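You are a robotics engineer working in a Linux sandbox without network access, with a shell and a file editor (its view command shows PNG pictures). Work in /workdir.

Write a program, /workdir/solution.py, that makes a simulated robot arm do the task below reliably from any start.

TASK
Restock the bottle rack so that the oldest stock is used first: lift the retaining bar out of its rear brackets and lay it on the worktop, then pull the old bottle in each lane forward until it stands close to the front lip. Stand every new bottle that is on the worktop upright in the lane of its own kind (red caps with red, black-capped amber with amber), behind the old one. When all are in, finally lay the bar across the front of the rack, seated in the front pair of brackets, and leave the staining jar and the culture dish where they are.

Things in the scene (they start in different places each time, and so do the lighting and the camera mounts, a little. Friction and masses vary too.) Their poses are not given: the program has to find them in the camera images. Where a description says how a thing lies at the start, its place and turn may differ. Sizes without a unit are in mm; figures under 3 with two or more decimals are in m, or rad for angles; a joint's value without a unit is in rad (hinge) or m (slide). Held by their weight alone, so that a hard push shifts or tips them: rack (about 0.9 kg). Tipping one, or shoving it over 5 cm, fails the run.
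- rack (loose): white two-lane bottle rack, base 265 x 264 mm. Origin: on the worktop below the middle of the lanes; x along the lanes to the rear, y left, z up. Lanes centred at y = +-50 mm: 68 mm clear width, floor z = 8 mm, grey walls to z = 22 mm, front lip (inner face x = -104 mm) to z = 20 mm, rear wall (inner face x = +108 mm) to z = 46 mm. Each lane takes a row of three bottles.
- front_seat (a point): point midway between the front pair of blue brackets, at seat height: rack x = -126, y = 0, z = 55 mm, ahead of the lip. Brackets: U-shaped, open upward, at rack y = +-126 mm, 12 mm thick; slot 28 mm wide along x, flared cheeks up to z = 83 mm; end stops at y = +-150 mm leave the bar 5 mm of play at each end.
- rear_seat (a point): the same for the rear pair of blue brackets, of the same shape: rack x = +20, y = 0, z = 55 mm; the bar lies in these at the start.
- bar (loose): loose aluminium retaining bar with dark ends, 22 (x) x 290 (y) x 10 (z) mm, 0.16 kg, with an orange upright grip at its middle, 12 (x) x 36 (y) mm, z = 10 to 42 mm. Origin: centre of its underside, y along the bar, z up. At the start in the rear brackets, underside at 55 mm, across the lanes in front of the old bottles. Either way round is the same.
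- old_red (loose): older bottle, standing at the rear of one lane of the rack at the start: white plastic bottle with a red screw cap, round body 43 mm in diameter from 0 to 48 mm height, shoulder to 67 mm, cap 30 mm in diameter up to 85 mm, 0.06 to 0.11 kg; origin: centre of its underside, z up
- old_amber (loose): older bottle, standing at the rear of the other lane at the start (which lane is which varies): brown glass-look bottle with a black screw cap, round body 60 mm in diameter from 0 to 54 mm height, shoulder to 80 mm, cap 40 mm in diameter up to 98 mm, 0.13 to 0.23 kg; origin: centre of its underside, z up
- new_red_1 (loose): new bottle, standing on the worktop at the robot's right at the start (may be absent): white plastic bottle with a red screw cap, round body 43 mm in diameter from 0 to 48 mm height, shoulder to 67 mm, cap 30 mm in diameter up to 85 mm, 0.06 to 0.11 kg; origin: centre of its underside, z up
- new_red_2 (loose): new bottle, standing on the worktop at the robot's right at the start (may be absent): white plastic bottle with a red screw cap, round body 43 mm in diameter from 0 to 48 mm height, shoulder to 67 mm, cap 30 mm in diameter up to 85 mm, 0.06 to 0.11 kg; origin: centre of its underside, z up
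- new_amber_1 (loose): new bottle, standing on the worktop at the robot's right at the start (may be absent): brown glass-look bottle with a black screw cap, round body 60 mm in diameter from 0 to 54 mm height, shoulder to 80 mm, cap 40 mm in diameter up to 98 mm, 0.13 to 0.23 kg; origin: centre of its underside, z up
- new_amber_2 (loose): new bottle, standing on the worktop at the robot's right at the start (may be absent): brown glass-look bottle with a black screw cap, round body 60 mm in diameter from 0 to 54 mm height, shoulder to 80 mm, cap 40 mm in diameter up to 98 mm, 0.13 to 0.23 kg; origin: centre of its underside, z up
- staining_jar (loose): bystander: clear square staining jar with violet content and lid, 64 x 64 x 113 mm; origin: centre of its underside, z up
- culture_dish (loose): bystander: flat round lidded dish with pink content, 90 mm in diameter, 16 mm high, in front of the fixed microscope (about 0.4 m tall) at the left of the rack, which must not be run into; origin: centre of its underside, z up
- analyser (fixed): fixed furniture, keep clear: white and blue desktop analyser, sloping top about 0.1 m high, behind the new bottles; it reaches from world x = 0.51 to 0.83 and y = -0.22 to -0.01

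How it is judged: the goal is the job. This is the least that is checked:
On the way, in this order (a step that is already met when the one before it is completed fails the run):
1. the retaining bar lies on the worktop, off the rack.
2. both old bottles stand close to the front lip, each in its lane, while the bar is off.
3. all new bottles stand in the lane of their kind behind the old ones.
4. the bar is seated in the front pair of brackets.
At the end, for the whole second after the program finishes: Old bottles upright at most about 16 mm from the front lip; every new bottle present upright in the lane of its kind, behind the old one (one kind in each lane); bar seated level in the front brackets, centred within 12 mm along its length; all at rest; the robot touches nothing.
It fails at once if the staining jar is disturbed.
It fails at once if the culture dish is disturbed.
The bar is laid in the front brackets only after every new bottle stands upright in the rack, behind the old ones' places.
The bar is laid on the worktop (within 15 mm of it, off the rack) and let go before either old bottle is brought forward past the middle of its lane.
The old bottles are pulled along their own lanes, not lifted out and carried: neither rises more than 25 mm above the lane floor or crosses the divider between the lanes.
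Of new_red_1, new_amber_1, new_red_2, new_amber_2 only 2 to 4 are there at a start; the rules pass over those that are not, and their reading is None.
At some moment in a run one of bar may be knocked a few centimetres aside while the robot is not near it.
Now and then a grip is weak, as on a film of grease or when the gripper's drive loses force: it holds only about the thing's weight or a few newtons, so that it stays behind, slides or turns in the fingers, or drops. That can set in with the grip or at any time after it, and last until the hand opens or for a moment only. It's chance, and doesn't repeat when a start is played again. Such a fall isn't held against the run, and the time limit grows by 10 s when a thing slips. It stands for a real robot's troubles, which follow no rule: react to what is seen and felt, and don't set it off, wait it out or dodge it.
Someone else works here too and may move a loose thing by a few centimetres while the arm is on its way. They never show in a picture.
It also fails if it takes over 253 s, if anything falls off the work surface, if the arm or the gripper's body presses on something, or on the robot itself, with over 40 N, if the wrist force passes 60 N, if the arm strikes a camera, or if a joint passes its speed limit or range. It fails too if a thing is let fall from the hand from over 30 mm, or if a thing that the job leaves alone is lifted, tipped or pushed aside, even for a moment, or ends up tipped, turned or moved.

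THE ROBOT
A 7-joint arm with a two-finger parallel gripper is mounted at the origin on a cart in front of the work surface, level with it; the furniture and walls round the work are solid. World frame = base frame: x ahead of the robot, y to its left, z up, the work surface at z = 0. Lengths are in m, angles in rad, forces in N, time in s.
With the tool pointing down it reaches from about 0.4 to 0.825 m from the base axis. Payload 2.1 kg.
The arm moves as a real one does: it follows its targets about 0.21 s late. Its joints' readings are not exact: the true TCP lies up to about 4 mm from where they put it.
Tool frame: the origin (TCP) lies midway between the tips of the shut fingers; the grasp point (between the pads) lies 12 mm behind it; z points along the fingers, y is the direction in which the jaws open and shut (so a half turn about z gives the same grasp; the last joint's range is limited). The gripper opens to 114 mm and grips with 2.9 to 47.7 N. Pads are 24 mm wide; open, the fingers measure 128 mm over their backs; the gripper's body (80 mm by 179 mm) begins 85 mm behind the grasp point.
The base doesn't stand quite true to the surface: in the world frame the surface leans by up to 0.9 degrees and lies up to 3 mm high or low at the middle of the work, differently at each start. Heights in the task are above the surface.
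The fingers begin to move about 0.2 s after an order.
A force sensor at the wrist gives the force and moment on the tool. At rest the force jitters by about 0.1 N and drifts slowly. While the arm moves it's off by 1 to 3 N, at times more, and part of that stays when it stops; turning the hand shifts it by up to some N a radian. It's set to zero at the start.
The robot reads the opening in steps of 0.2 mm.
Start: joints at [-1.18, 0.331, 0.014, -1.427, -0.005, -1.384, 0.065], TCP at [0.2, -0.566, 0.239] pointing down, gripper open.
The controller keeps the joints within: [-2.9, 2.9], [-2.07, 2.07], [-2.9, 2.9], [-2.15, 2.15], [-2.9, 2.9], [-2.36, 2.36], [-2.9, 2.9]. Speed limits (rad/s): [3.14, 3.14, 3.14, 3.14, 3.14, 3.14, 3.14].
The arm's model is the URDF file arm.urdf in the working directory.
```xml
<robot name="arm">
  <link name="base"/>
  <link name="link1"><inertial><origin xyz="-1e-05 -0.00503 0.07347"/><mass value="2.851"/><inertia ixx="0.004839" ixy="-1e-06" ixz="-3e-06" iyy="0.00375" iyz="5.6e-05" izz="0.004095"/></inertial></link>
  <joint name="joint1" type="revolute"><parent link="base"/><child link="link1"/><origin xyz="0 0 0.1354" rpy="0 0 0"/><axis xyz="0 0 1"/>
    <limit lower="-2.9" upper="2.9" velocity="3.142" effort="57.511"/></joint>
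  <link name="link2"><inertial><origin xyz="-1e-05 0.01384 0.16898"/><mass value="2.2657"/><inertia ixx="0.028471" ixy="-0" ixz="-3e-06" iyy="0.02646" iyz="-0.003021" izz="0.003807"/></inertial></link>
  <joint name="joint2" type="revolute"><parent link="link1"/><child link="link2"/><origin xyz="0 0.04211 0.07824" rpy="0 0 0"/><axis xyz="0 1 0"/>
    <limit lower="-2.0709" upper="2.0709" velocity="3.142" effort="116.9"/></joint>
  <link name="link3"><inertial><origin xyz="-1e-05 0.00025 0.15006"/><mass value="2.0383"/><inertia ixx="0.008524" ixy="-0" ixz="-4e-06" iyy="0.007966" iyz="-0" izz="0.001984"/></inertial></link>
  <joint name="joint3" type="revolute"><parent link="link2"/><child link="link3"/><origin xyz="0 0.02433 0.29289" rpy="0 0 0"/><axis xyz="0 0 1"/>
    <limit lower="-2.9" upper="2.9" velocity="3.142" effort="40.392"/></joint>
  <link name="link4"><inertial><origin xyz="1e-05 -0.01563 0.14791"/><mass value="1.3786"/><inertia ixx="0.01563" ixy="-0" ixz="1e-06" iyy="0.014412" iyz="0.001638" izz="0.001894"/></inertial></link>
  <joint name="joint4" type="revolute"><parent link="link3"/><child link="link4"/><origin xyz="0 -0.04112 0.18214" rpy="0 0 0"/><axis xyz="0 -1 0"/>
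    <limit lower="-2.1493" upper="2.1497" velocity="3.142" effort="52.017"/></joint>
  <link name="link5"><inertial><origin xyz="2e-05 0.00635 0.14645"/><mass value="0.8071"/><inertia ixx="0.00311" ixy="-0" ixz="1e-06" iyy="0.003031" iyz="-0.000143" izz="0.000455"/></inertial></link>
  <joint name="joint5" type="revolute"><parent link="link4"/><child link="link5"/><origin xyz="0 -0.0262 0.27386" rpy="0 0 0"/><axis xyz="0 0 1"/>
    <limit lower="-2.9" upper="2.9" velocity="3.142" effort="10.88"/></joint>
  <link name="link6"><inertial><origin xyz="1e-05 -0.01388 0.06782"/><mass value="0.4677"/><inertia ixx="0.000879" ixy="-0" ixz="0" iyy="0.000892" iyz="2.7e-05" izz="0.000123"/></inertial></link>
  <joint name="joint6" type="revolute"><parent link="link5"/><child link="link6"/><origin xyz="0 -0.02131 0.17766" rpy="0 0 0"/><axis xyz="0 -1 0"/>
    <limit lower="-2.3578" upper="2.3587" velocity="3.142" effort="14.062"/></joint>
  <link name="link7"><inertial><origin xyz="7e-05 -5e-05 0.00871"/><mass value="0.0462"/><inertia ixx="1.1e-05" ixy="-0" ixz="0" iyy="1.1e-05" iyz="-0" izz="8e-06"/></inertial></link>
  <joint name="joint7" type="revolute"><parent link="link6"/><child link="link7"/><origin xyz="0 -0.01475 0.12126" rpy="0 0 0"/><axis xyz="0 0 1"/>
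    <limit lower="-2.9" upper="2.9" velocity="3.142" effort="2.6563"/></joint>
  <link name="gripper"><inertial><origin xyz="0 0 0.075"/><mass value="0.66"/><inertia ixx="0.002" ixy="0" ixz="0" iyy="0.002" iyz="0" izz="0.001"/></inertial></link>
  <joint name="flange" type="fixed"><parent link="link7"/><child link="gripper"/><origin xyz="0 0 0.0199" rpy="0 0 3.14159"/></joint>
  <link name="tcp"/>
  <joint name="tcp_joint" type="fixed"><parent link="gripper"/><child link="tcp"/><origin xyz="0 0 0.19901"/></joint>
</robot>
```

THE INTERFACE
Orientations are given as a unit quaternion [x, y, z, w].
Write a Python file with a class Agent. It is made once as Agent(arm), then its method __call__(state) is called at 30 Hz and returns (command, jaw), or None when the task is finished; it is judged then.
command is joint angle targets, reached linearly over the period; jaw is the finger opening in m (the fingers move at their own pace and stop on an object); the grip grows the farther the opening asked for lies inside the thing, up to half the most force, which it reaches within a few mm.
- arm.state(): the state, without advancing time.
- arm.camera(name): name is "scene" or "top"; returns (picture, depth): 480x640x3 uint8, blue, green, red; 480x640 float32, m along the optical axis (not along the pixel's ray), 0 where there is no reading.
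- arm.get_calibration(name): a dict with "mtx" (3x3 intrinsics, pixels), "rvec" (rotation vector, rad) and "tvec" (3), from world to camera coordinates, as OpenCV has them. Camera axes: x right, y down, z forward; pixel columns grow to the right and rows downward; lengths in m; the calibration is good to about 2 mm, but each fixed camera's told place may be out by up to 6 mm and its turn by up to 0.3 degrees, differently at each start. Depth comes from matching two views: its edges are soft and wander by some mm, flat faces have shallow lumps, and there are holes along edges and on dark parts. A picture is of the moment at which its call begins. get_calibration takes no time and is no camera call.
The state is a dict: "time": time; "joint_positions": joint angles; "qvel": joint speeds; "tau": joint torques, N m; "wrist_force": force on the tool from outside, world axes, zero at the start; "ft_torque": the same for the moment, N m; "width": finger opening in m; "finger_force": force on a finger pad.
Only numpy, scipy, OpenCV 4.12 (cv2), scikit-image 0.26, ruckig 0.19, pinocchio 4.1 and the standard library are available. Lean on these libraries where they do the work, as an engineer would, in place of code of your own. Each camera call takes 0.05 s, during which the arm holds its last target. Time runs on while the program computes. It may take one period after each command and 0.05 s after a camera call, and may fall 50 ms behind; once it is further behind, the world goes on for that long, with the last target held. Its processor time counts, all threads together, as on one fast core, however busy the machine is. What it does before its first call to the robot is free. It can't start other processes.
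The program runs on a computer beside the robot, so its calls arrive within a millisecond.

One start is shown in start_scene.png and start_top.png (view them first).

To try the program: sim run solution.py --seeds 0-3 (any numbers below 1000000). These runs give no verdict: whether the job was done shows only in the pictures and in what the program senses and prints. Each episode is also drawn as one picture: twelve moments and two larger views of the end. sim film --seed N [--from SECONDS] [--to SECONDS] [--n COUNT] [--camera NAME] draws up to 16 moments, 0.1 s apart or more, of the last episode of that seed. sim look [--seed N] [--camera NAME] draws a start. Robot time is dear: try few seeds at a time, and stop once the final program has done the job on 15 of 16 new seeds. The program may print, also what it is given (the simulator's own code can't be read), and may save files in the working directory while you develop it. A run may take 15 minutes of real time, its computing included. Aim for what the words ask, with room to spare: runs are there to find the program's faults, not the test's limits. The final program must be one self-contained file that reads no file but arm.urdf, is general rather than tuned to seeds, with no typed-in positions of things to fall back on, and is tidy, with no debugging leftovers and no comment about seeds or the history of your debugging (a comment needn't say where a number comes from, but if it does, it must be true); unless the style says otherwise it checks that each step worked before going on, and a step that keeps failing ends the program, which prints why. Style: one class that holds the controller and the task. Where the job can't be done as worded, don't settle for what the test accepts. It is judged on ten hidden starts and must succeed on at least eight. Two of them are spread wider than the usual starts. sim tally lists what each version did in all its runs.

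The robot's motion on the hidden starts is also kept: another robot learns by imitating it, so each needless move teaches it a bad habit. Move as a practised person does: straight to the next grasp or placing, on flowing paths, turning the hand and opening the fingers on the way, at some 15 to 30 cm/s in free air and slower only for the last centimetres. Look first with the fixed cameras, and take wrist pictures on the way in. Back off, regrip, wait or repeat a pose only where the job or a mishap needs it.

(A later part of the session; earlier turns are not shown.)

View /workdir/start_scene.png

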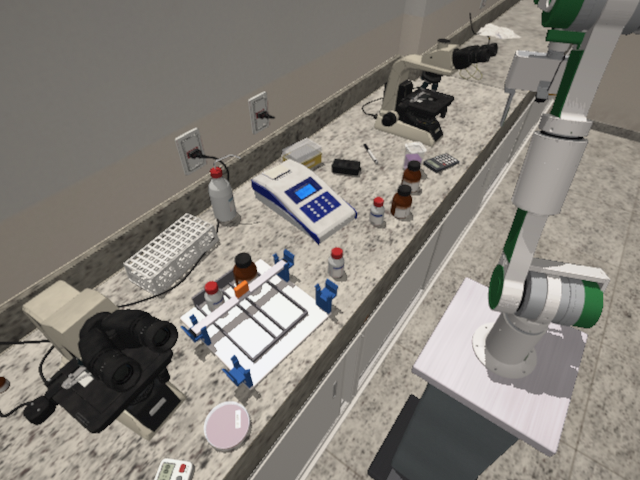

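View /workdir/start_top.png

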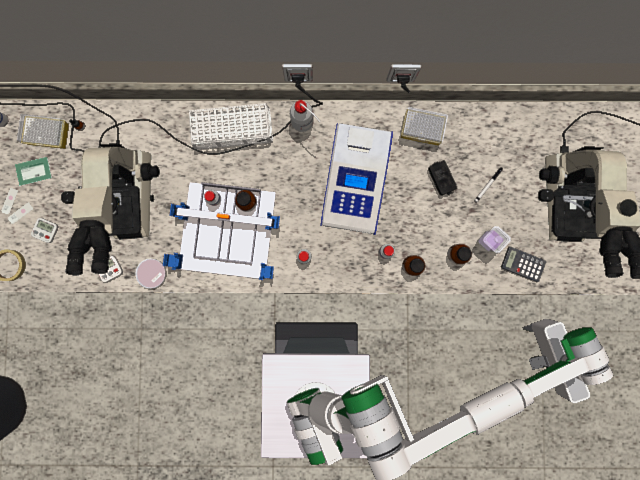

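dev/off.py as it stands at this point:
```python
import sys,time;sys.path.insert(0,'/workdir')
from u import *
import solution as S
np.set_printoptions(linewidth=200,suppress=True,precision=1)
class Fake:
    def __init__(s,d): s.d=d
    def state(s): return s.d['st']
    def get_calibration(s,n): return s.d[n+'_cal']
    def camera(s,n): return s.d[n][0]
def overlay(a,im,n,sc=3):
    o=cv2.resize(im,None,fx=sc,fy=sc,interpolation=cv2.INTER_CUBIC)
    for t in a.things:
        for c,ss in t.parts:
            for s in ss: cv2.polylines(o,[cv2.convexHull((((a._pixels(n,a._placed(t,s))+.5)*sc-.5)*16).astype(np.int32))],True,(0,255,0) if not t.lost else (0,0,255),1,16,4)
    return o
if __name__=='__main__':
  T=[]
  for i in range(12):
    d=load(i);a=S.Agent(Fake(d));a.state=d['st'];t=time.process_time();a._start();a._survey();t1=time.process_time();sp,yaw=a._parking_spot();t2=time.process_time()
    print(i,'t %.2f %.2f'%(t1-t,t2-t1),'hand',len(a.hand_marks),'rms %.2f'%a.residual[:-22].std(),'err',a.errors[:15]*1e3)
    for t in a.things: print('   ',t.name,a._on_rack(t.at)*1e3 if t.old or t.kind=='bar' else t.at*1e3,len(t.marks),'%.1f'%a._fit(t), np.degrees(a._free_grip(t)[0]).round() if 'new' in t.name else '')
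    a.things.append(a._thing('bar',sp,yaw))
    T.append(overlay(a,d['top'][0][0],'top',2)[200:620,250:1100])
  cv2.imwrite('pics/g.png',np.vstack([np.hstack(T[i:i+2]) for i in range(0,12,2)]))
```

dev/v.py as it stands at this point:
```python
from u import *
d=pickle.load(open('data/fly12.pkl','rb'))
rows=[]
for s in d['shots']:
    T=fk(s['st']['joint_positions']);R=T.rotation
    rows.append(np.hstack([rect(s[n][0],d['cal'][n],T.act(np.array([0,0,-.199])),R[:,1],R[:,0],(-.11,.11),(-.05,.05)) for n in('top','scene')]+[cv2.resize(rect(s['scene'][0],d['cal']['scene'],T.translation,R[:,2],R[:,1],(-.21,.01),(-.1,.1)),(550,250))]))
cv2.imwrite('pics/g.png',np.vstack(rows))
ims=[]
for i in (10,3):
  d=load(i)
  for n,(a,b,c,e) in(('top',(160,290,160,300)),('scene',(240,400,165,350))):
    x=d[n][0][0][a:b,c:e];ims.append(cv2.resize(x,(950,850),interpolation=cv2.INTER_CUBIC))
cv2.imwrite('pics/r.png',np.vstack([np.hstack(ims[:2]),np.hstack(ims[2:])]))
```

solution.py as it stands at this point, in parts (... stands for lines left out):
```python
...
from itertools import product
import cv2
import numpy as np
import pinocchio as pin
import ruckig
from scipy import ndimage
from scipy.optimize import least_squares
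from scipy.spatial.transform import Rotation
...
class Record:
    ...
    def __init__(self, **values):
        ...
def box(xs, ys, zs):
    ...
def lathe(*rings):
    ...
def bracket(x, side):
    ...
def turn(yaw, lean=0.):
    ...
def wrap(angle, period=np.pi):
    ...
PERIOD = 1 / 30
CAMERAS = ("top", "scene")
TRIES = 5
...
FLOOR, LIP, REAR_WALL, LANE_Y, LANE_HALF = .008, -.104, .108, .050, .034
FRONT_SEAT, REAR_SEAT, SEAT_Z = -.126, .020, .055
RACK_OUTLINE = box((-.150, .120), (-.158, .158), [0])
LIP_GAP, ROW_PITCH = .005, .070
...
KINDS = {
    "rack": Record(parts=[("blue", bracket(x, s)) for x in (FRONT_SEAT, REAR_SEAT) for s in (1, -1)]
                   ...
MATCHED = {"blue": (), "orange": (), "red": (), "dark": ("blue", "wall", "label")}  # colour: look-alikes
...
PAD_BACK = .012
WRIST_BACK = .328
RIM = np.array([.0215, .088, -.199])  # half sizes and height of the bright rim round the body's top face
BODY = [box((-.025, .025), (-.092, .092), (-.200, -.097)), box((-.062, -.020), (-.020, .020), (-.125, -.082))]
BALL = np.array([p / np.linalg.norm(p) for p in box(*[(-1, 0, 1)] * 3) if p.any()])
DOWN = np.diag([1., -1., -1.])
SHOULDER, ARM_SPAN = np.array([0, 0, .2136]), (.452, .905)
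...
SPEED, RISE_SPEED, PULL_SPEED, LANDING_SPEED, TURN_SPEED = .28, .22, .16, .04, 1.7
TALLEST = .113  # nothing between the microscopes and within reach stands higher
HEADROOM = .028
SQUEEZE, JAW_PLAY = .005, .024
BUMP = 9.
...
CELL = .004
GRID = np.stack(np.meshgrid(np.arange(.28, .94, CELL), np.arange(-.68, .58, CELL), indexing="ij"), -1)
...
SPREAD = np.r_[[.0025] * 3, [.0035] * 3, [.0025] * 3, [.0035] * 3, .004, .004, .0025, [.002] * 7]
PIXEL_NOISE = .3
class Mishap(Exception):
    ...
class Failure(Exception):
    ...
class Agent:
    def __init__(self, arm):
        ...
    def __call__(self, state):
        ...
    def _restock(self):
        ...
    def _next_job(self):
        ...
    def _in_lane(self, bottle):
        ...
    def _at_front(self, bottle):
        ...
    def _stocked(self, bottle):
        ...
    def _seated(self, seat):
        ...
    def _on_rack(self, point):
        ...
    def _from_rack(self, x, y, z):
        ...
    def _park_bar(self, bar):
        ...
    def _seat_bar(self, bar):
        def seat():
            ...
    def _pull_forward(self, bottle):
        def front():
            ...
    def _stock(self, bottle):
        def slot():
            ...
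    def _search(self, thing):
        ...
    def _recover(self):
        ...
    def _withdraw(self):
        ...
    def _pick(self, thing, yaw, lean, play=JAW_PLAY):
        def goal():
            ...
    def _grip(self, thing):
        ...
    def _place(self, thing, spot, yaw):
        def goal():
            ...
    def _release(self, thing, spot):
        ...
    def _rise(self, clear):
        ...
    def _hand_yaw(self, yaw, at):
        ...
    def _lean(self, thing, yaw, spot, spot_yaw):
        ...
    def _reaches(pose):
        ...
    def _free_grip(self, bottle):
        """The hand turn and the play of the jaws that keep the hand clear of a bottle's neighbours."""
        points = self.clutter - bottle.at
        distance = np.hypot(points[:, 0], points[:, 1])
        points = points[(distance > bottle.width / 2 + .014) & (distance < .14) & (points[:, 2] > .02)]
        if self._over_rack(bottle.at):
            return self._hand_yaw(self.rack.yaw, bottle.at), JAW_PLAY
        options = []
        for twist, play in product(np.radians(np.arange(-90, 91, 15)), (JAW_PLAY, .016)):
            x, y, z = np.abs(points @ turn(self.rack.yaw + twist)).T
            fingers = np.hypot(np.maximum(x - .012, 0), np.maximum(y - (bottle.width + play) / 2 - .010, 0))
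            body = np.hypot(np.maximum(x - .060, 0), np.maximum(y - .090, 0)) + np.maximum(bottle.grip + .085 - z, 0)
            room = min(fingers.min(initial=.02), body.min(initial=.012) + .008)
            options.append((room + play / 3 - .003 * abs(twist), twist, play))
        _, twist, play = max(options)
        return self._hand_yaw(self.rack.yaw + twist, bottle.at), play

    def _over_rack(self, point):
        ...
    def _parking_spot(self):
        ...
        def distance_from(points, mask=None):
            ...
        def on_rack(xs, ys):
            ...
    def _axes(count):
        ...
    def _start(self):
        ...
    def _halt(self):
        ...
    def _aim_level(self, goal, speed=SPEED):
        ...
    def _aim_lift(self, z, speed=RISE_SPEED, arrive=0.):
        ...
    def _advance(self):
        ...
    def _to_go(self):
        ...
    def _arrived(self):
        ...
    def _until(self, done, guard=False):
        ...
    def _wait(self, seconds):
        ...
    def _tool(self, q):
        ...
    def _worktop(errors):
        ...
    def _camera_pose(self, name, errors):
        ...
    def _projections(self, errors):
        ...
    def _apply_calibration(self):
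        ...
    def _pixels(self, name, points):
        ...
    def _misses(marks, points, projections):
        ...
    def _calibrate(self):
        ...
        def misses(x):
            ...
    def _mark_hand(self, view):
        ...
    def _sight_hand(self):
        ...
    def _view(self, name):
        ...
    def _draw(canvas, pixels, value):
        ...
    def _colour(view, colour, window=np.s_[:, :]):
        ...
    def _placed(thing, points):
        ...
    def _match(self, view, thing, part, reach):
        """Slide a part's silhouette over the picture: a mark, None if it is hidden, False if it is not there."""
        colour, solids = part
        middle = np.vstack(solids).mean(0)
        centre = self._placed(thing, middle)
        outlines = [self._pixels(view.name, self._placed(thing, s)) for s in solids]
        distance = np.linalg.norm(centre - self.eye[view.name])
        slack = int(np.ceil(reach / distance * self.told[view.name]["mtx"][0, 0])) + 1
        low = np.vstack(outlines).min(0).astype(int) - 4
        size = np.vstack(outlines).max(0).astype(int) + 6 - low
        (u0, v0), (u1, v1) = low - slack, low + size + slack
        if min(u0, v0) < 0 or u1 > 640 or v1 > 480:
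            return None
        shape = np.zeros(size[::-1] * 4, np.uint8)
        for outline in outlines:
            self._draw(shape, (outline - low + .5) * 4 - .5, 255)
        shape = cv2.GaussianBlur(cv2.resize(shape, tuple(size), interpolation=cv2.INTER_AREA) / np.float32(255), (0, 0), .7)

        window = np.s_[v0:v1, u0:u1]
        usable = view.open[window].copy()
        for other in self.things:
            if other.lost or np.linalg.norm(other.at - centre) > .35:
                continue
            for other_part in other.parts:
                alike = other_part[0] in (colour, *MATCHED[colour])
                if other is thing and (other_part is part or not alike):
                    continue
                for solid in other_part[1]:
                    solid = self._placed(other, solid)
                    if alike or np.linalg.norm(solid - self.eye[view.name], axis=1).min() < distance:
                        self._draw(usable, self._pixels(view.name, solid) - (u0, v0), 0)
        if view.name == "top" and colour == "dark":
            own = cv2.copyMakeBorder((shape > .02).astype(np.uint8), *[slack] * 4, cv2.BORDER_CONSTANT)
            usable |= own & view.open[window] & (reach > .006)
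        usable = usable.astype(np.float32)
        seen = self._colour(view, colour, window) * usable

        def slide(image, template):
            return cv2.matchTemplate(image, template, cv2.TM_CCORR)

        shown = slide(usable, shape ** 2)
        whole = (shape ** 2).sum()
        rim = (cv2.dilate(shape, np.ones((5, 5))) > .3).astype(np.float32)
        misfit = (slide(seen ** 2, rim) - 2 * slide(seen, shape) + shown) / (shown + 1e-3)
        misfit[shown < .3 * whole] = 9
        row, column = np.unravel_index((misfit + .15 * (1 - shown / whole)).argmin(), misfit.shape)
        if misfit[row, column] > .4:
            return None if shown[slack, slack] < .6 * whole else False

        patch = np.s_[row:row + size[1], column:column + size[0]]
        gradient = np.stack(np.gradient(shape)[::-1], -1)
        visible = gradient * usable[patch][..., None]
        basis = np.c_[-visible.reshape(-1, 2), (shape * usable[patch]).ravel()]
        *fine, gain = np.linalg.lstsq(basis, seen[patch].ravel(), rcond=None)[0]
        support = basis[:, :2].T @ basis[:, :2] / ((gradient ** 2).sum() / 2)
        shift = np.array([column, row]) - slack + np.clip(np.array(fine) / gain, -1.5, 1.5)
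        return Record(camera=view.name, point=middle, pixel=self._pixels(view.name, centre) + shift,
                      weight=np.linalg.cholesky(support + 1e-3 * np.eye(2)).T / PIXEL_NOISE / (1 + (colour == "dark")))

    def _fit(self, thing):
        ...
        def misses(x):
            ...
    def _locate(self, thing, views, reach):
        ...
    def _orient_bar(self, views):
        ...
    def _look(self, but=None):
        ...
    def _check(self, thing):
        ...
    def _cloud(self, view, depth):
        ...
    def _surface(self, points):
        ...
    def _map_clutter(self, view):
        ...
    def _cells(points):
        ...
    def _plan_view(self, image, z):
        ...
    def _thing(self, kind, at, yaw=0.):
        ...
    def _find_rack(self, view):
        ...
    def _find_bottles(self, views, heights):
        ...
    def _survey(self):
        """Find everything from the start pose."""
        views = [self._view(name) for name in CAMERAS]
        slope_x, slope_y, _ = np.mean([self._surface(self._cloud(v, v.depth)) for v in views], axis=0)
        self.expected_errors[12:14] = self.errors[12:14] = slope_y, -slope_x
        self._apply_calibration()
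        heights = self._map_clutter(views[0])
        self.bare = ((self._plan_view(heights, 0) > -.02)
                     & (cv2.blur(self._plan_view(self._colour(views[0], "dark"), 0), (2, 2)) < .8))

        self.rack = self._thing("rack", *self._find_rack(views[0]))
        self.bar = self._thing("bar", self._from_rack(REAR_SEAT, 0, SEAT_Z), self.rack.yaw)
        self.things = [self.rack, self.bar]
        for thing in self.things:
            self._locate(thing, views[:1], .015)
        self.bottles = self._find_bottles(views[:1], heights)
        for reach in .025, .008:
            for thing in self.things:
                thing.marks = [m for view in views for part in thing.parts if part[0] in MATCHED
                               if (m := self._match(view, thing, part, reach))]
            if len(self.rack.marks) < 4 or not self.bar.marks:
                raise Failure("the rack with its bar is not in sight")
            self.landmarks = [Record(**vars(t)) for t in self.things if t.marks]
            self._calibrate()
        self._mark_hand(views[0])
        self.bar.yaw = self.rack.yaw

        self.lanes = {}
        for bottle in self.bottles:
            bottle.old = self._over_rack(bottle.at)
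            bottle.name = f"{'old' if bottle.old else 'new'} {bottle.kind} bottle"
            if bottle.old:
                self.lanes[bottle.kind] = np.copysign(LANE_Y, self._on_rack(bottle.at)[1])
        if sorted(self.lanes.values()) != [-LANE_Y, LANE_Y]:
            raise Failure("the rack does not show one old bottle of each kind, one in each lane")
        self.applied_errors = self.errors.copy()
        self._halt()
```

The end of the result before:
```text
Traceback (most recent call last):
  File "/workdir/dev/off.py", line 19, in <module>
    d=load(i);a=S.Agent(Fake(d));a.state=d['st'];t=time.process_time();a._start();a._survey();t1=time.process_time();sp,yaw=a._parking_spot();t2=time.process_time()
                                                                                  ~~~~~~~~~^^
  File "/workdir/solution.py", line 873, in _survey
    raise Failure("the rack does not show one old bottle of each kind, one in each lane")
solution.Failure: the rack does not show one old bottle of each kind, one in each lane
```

```bash
cd /workdir; wc solution.py; cat > dev/v.py <<'E'
from off import *
T=[]
for i in (0,6,8,11):
    d=load(i);a=S.Agent(Fake(d));a.state=d['st'];a._start()
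    try:a._survey()
    except S.Failure as e:print(e)
    print([(t.name,t.at.round(3),len(t.marks)) for t in a.things])
    row=[]
    for n,w in(('top',np.s_[150:300,150:500]),('scene',np.s_[170:390,160:440])):
        v=a._view(n);c=lambda k:a._colour(v,k)
        x=np.dstack([np.maximum(c('blue'),0),np.maximum(c('orange'),.5*c('dark')),np.maximum(c('red'),.5*c('dark'))])
        x=np.hstack([v.picture[w],(x[w]*255).astype(np.uint8)]);row.append(cv2.resize(x,(int(x.shape[1]*300/x.shape[0]),300)))
    T.append(np.hstack(row))
cv2.imwrite('pics/g.png',np.vstack(T))
E
python3 dev/v.py
```

View /workdir/pics/g.png

```text
  875  4770 44016 solution.py
the rack does not show one old bottle of each kind, one in each lane
[('rack', array([0.5, 0.3, 0. ]), 8), ('bar', array([0.6, 0.3, 0.1]), 2), ('new red bottle', array([ 0.4, -0.2,  0. ]), 2), ('new red bottle', array([ 0.5, -0.2,  0. ]), 2), ('old red bottle', array([0.6, 0.2, 0. ]), 2)]
the rack does not show one old bottle of each kind, one in each lane
[('rack', array([0.5, 0.2, 0. ]), 8), ('bar', array([0.6, 0.2, 0.1]), 2), ('new red bottle', array([ 0.4, -0.2,  0. ]), 2), ('old red bottle', array([0.6, 0.2, 0. ]), 2)]
the rack does not show one old bottle of each kind, one in each lane
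[('rack', array([0.6, 0.2, 0. ]), 8), ('bar', array([0.6, 0.2, 0.1]), 2), ('new red bottle', array([ 0.4, -0.2,  0. ]), 2), ('new red bottle', array([ 0.5, -0.4,  0. ]), 2), ('old red bottle', array([0.6, 0.2, 0. ]), 2)]
the rack does not show one old bottle of each kind, one in each lane
[('rack', array([0.5, 0.2, 0. ]), 8), ('bar', array([0.6, 0.2, 0.1]), 2), ('new red bottle', array([ 0.4, -0.4,  0. ]), 2), ('new red bottle', array([ 0.5, -0.3,  0. ]), 2), ('old red bottle', array([0.6, 0.3, 0. ]), 2)]
```

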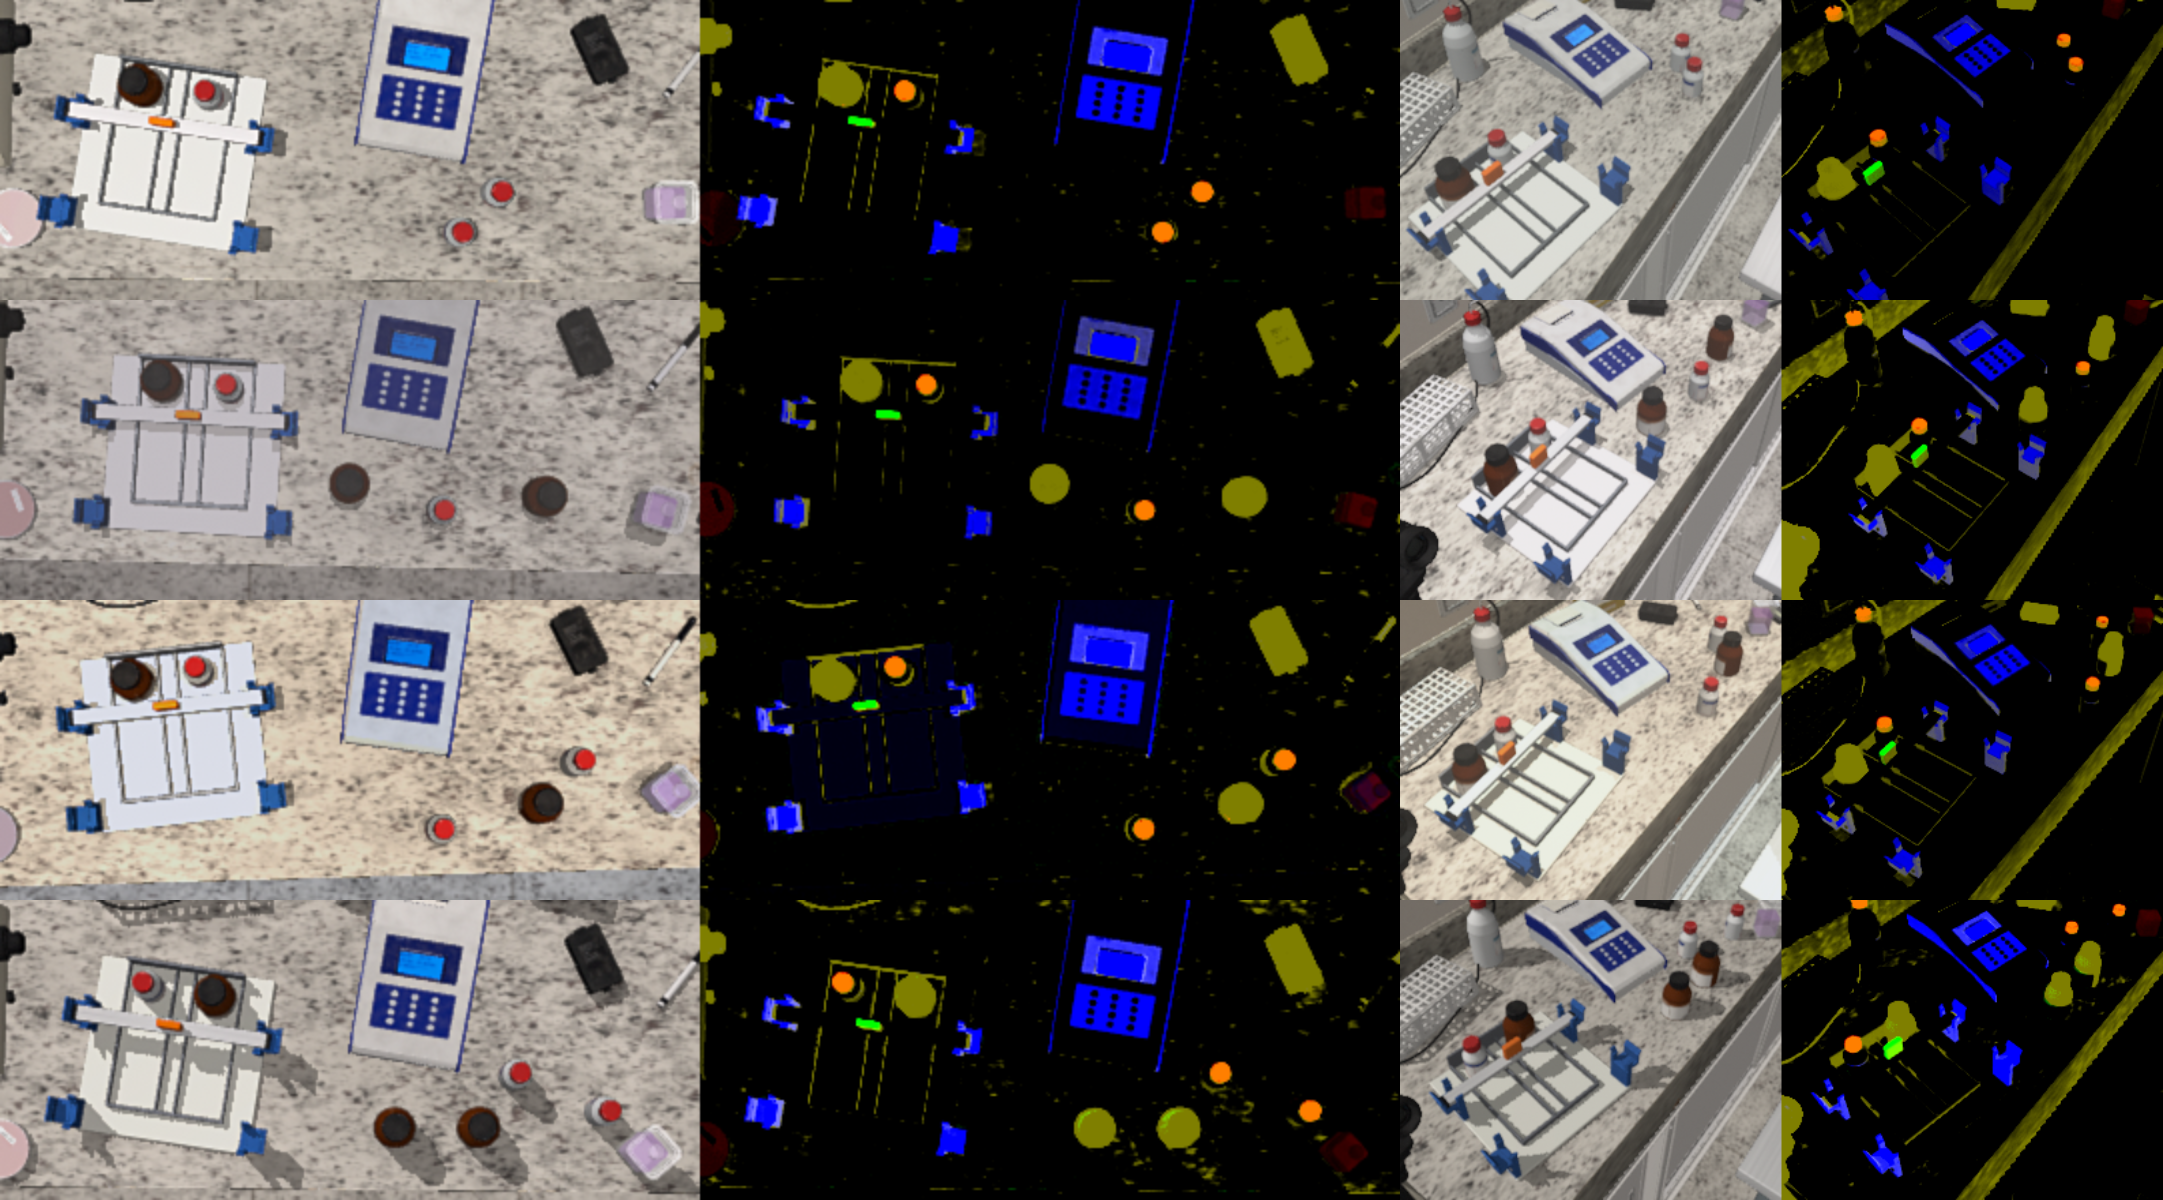

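```bash
cd /workdir; python3 - <<'E'
s=open('solution.py').read()
a=s.index("        shape = np.zeros(size[::-1] * 4, np.uint8)");b=s.index("        *fine, gain")
s=s[:a]+'''
        def render(outlines):
            canvas = np.zeros(size[::-1] * 4, np.uint8)
            for outline in outlines:
                self._draw(canvas, (outline - low + .5) * 4 - .5, 255)
            return cv2.GaussianBlur(cv2.resize(canvas, tuple(size), interpolation=cv2.INTER_AREA) / np.float32(255), (0, 0), .7)

        shape = render(outlines)
        care = (cv2.dilate(shape, np.ones((5, 5))) > .3).astype(np.float32)
        for other_colour, other_solids in thing.parts:
            if other_colour == "label":  # a label may face any way, so the body below the shoulder is no evidence
                body = render([self._pixels(view.name, self._placed(thing, s)) for s in other_solids])
                care[(body > shape + .05) | ((body > .9) & (shape < .9))] = 0

        window = np.s_[v0:v1, u0:u1]
        usable = view.open[window].copy()
        for other in self.things:
            if other is thing or other.lost or np.linalg.norm(other.at - centre) > .35:
                continue
            for other_colour, other_solids in other.parts:
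                alike = other_colour in (colour, *MATCHED[colour])
                for solid in other_solids:
                    solid = self._placed(other, solid)
                    if alike or np.linalg.norm(solid - self.eye[view.name], axis=1).min() < distance:
                        self._draw(usable, self._pixels(view.name, solid) - (u0, v0), 0)
        usable = usable.astype(np.float32)
        seen = self._colour(view, colour, window) * usable

        def slide(image, template):
            return cv2.matchTemplate(image, template * care, cv2.TM_CCORR)

        shown = slide(usable, shape ** 2)
        whole = (care * shape ** 2).sum()
        misfit = (slide(seen ** 2, 1) - 2 * slide(seen, shape) + shown) / (shown + 1e-3)
        misfit[shown < .3 * whole] = 9
        row, column = np.unravel_index((misfit + .15 * (1 - shown / whole)).argmin(), misfit.shape)
        if misfit[row, column] > .4:
            return None if shown[slack, slack] < .6 * whole else False

        patch = np.s_[row:row + size[1], column:column + size[0]]
        gradient = np.stack(np.gradient(shape)[::-1], -1)
        basis = (np.dstack([-gradient, shape]) * (care * usable[patch])[..., None]).reshape(-1, 3)
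'''+s[b:]
open('solution.py','w').write(s)
E
python3 dev/off.py
```

View /workdir/pics/g.png

```text
0 t 0.38 0.10 hand 1 rms 0.44 err [ 2.6 -0.4  0.4  0.1 -2.7 -3.6 -0.2  0.5 -0.1  1.9  0.6 -1.1 14.7  7.9  2. ]
    rack [533.9 265.8   0. ] 8 0.9 
    bar [22.   3.7 55. ] 2 1.1 
    new red bottle [ 399.7 -165.6    0. ] 2 0.4 -8.0
    new red bottle [ 457.6 -222.7    0. ] 2 0.2 -8.0
    old red bottle [ 75. -50.   8.] 2 0.1 
    old amber bottle [71.  50.8  8. ] 2 0.8 
1 t 0.42 0.10 hand 1 rms 0.50 err [-1.6 -1.7  0.4 -1.4  1.6 -2.3  0.3 -0.8 -0.2 -0.5  0.5  4.4  5.1 16.8 -0.4]
    rack [538.1 271.4   0. ] 8 1.3 
    bar [20.1 -1.  55. ] 2 1.2 
    new red bottle [ 469.6 -418.     0. ] 2 0.1 8.0
    new red bottle [491.3  32.3   0. ] 2 0.3 -7.0
    old red bottle [71.9 48.4  8. ] 2 0.2 
    new amber bottle [ 418.6 -102.1    0. ] 2 0.8 8.0
    new amber bottle [ 467.6 -298.6    0. ] 2 0.8 8.0
    old amber bottle [ 68.9 -48.    8. ] 2 0.9 
2 t 0.36 0.10 hand 1 rms 0.52 err [ 1.7  0.1  1.   0.8 -2.  -5.  -1.8 -0.4 -0.5  0.8  5.8  1.6 16.7 -0.2 -0.1]
    rack [526.4 198.    0. ] 8 1.3 
    bar [21.4  2.4 55. ] 2 0.6 
    new red bottle [ 449.7 -252.9    0. ] 2 0.2 -7.0
    new red bottle [ 450.6 -128.6    0. ] 2 0.3 -7.0
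    old red bottle [ 73.2 -49.1   8. ] 2 0.3 
    new amber bottle [457.4 -38.9   0. ] 2 1.1 -52.0
    old amber bottle [69.4 49.6  8. ] 2 0.6 
3 t 0.38 0.09 hand 1 rms 0.58 err [-0.2  1.6  0.   2.8  0.1 -3.5 -0.4 -1.1  0.2 -1.9  2.  -0.8  4.7 -7.   1.1]
    rack [529.9 274.9   0. ] 8 1.7 
    bar [18.9 -0.1 55. ] 2 1.2 
    new red bottle [ 407.4 -217.2    0. ] 2 0.1 -119.0
    old red bottle [ 70.8 -48.9   8. ] 2 0.3 
    new amber bottle [ 381.5 -325.2    0. ] 2 0.4 -134.0
    new amber bottle [ 498.7 -262.5    0. ] 2 0.5 1.0
    old amber bottle [72.9 50.3  8. ] 2 0.7 
4 t 0.39 0.12 hand 1 rms 0.50 err [-0.8 -0.3  2.3  0.2  0.8 -2.   1.4 -1.1 -2.5 -0.9 -1.8 -1.2 -2.2 10.   2.4]
    rack [603.5 170.8   0. ] 8 1.6 
    bar [21.3 -0.1 55. ] 1 0.0 
    new red bottle [ 417.6 -223.7    0. ] 2 0.4 -7.0
    old red bottle [72.8 50.8  8. ] 2 0.7 
    new amber bottle [ 424.1 -112.5    0. ] 2 0.7 -7.0
    old amber bottle [ 69.6 -47.9   8. ] 2 1.0 
5 t 0.36 0.10 hand 1 rms 0.50 err [-0.9  0.   2.3  0.4  1.  -1.4  0.8 -1.7 -2.1 -1.2 -0.2  0.3 12.8  3.5  0.7]
    rack [587.7 205.7   0. ] 8 1.1 
    bar [19.1 -1.4 55. ] 2 1.1 
    new red bottle [ 500.5 -228.6    0. ] 2 0.1 -4.0
    old red bottle [ 72.4 -48.5   8. ] 2 0.8 
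    new amber bottle [ 444.5 -131.4    0. ] 2 0.7 -4.0
    old amber bottle [68.9 50.   8. ] 2 0.7 
6 t 0.31 0.09 hand 1 rms 0.63 err [-0.6  0.8 -0.3  1.9  0.5 -4.9  0.1 -0.9  0.6 -1.8 -0.3 -1.8  5.7 18.6  3.4]
    rack [528.4 211.4   0. ] 8 1.6 
    bar [23.1  0.8 55. ] 2 0.9 
    new red bottle [ 421.4 -163.7    0. ] 2 0.2 -2.0
    old red bottle [ 70.  -50.8   8. ] 2 0.7 
    new amber bottle [ 445.  -314.4    0. ] 2 0.7 -122.0
    new amber bottle [456.6 -24.1   0. ] 2 1.1 -2.0
    old amber bottle [72.2 49.4  8. ] 2 0.9 
7 t 0.31 0.11 hand 1 rms 0.72 err [ 1.8  0.1 -1.7  0.8 -2.2 -3.7 -0.9  1.6  1.5  1.1  1.9 -0.7 16.2 -2.   1.2]
    rack [532.6 181.2   0. ] 8 2.4 
    bar [19.5  3.8 55. ] 1 0.0 
    new red bottle [ 463.4 -195.7    0. ] 2 0.1 -35.0
    old red bottle [73.7 51.3  8. ] 2 0.2 
    new amber bottle [ 403.3 -345.1    0. ] 2 1.7 -5.0
    new amber bottle [ 421.7 -124.7    0. ] 2 0.9 -5.0
    old amber bottle [ 68.9 -48.8   8. ] 2 1.1 
8 t 0.34 0.08 hand 1 rms 0.57 err [-1.1  0.1  0.3  1.1  1.  -3.3  1.2 -0.9 -0.3 -1.7 -0.7 -0.8 -0.1  7.1  2.2]
    rack [568.4 238.4   0. ] 8 1.5 
    bar [22.3 -0.6 55. ] 2 0.7 
    new red bottle [ 400.  -157.5    0. ] 2 0.3 -40.0
    new red bottle [ 494.5 -365.6    0. ] 2 0.5 5.0
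    old red bottle [ 72.3 -48.2   8. ] 2 1.4 
    new amber bottle [ 433.7 -305.2    0. ] 2 0.7 -10.0
    old amber bottle [67.9 51.   8. ] 2 1.1 
9 t 0.32 0.11 hand 1 rms 0.59 err [ 0.6 -0.2 -0.3  0.6 -0.7 -2.1  1.   0.3  0.3  0.1 -0.1 -1.2 12.3 19.2  1.6]
    rack [502.1 282.6   0. ] 8 1.3 
    bar [20.6 -3.  55. ] 2 1.3 
    new red bottle [ 389.6 -159.4    0. ] 2 0.2 -6.0
    new red bottle [ 439.1 -308.5    0. ] 2 0.1 -6.0
    old red bottle [71.7 51.   8. ] 2 0.2 
    old amber bottle [ 72. -49.   8.] 2 0.9 
10 t 0.37 0.06 hand 1 rms 0.53 err [ 2.7  0.2  1.1  0.6 -3.1 -1.9 -0.9  0.2 -0.8  2.   2.4 -0.6 -0.3  8.6  0.4]
    rack [565.6 227.3   0. ] 8 1.4 
    bar [21.9  3.1 55. ] 2 1.1 
    new red bottle [454.1 -52.1   0. ] 2 0.1 5.0
    old red bottle [ 70.6 -49.2   8. ] 2 1.3 
    new amber bottle [ 442.  -229.4    0. ] 2 0.6 -10.0
    new amber bottle [ 453. -362.    0.] 2 0.5 -55.0
    old amber bottle [69.2 49.7  8. ] 2 0.6 
11 t 0.31 0.10 hand 1 rms 0.51 err [-0.9 -0.1  0.5  0.5  1.1 -2.2  0.2 -0.9 -0.5 -1.4  1.3  1.9 -4.4  0.5 -0.1]
    rack [539.9 244.1   0. ] 8 1.1 
    bar [19.8  3.6 55. ] 2 1.4 
    new red bottle [ 443.  -386.8    0. ] 2 0.3 -158.0
    new red bottle [ 496.  -258.4    0. ] 2 0.1 -8.0
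    old red bottle [73.2 50.5  8. ] 2 0.2 
    new amber bottle [ 417.5 -202.     0. ] 2 0.7 -143.0
    new amber bottle [415.1 -79.8   0. ] 2 0.9 -38.0
    old amber bottle [ 71.9 -49.8   8. ] 2 0.8
```

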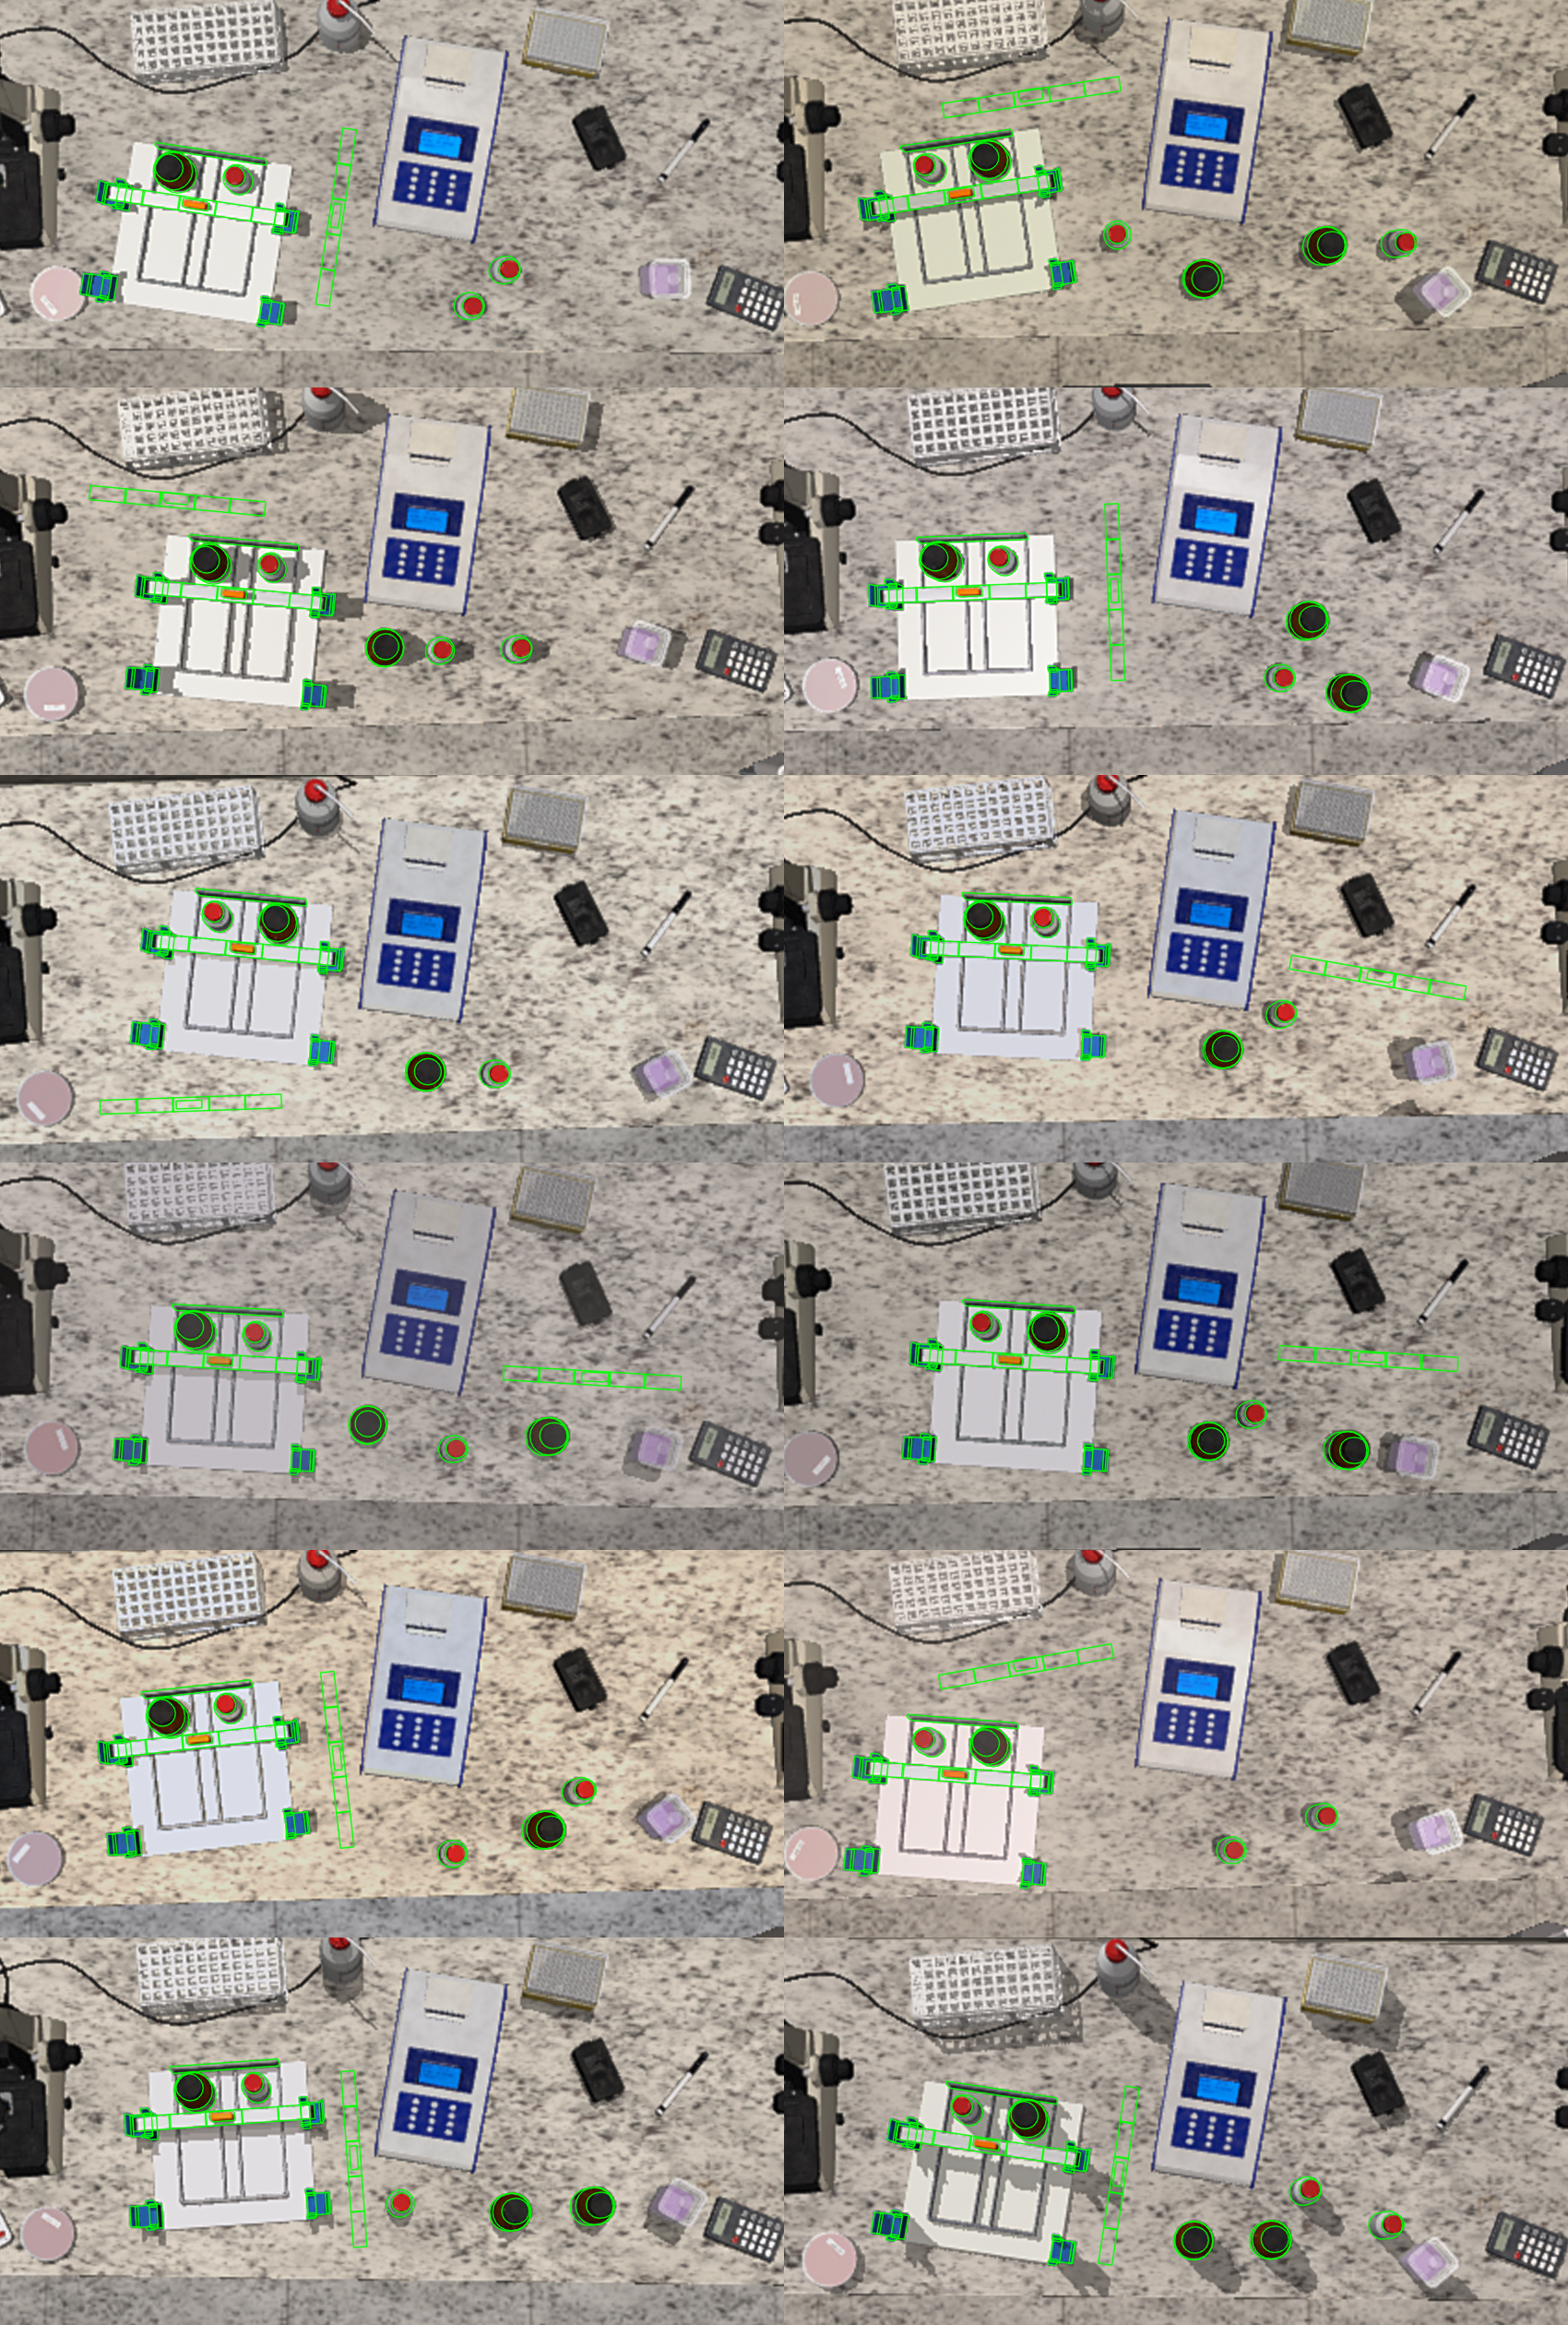

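```bash
cd /workdir; python3 - <<'E'
s=open('solution.py').read()
s=s.replace("distance > bottle.width / 2 + .014","distance > bottle.width / 2 + .022")
s=s.replace("room = min(fingers.min(initial=.02), body.min(initial=.012) + .008)","room = min(fingers.min(initial=.015), body.min(initial=.015))")
s=s.replace('''        self.bare = ((self._plan_view(heights, 0) > -.02)
''','''        self.bare = (ndimage.binary_erosion(self._plan_view(heights, 0) > -.02, iterations=6)
''')
open('solution.py','w').write(s)
E
cat > dev/wrap.py <<'E'

import pickle as _pk, time as _time, os as _os
np.set_printoptions(linewidth=200,suppress=True,precision=1)
_Base=Agent
class _Arm:
    def __init__(s,arm,log): s.a=arm;s.log=log
    def state(s): return s.a.state()
    def get_calibration(s,n): return s.a.get_calibration(n)
    def camera(s,n):
        st=s.a.state();r=s.a.camera(n);s.log['views'].append((n,st,r));return r
class Agent(_Base):
    def __init__(s,arm):
        s.log=dict(views=[],ticks=[],ev=[],cal={n:arm.get_calibration(n) for n in CAMERAS});super().__init__(_Arm(arm,s.log))
    def ev(s,k):
        s.log['ev'].append((s.state['time'],k,len(s.log['views']),s.errors.copy(),[{a:b for a,b in vars(t).items() if a not in('marks','parts','tries')} for t in s.things],s.pose.copy()))
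    def _look(s,*a,**k):
        r=super()._look(*a,**k);s.ev('look');return r
    def _check(s,*a,**k):
        try: return super()._check(*a,**k)
        finally: s.ev('check')
    def _calibrate(s):
        super()._calibrate();s.ev('cal')
    def __call__(s,st):
        try: r=super().__call__(st)
        except Exception:
            import traceback;print(traceback.format_exc());r=None
        if r is not None: s.log['ticks'].append((st,r[0].copy(),r[1],s.pose.copy(),s.held.name if s.held else ''))
        else:
            s.log['res']=s.residual;s.log['hm']=[vars(m) for m in s.hand_marks]
            f='/workdir/data/run_%d.pkl'%(int(s.log['cal']['top']['tvec'][0]*1e7)%100000);_pk.dump(s.log,open(f,'wb'));print(f)
            for t in s.things[1:]: print('  ',t.name,s._on_rack(t.at)*1e3,getattr(t,'seen',0),'LOST'*t.lost)
        return r
E
cat > dev/go.sh <<'E'
cd /workdir; cat solution.py dev/wrap.py $2 > dev/logged.py; sim run dev/logged.py --seeds $1
E
time bash dev/go.sh 0
```

```text
seed 0: stopped at 41.80 s: the program stopped with an error, or used up its computing time (41.8 s, 0.53 s of it while the program computed)
  peaks (forces smoothed over 0.04 s; joint_speed as a share of its limit): {'wrist_N': 6.37, 'joint_speed': 0.66}
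  printed:
    Traceback (most recent call last):
      File "/workdir/dev/logged.py", line 907, in __call__
        f='/workdir/data/run_%d.pkl'%(int(s.log['cal']['top']['tvec'][0]*1e7)%100000);_pk.dump(s.log,open(f,'wb'));print(f)
                                                                                      ~~~~~~~~^^^^^^^^^^^^^^^^^^^^
    OSError: [Errno 27] File too large
    Done: the rack is restocked and the bar is seated in front.
seed 0 drawn, picture: /workdir/pics/film_14_0.png
1 run

real	2m5.390s
user	0m0.040s
sys	0m0.006s
```

View /workdir/pics/film_14_0.png

```bash
cd /workdir; ls -la data/run*; df -h . | tail -1
```

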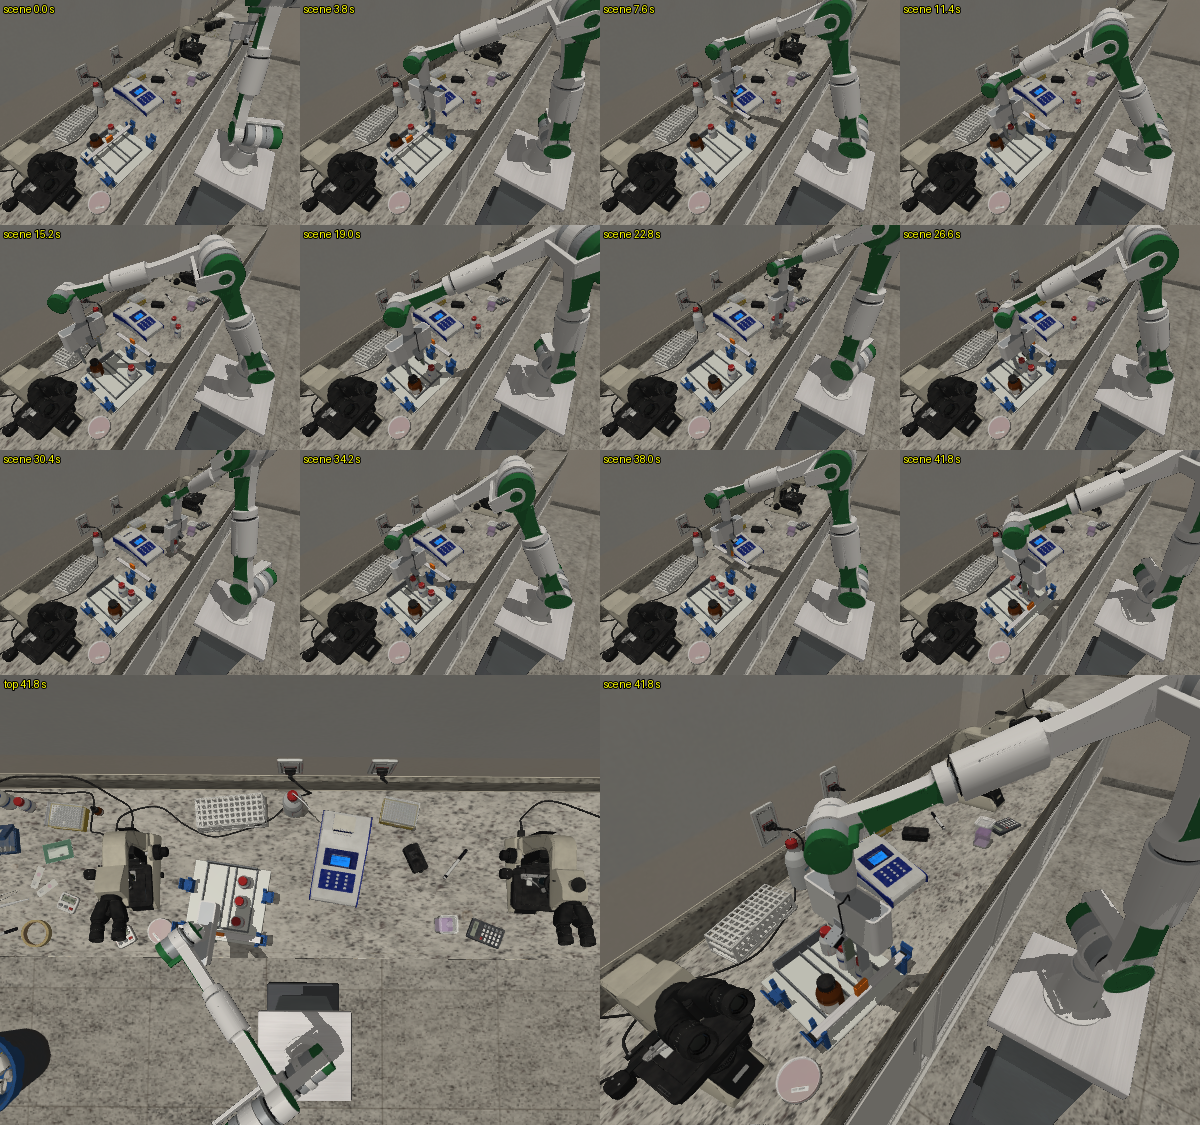

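```text
-rw-r--r-- 1 agent agent 67108864 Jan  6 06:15 data/run_79817.pkl
/dev/vda        252G  2.5G   79G   4% /
```

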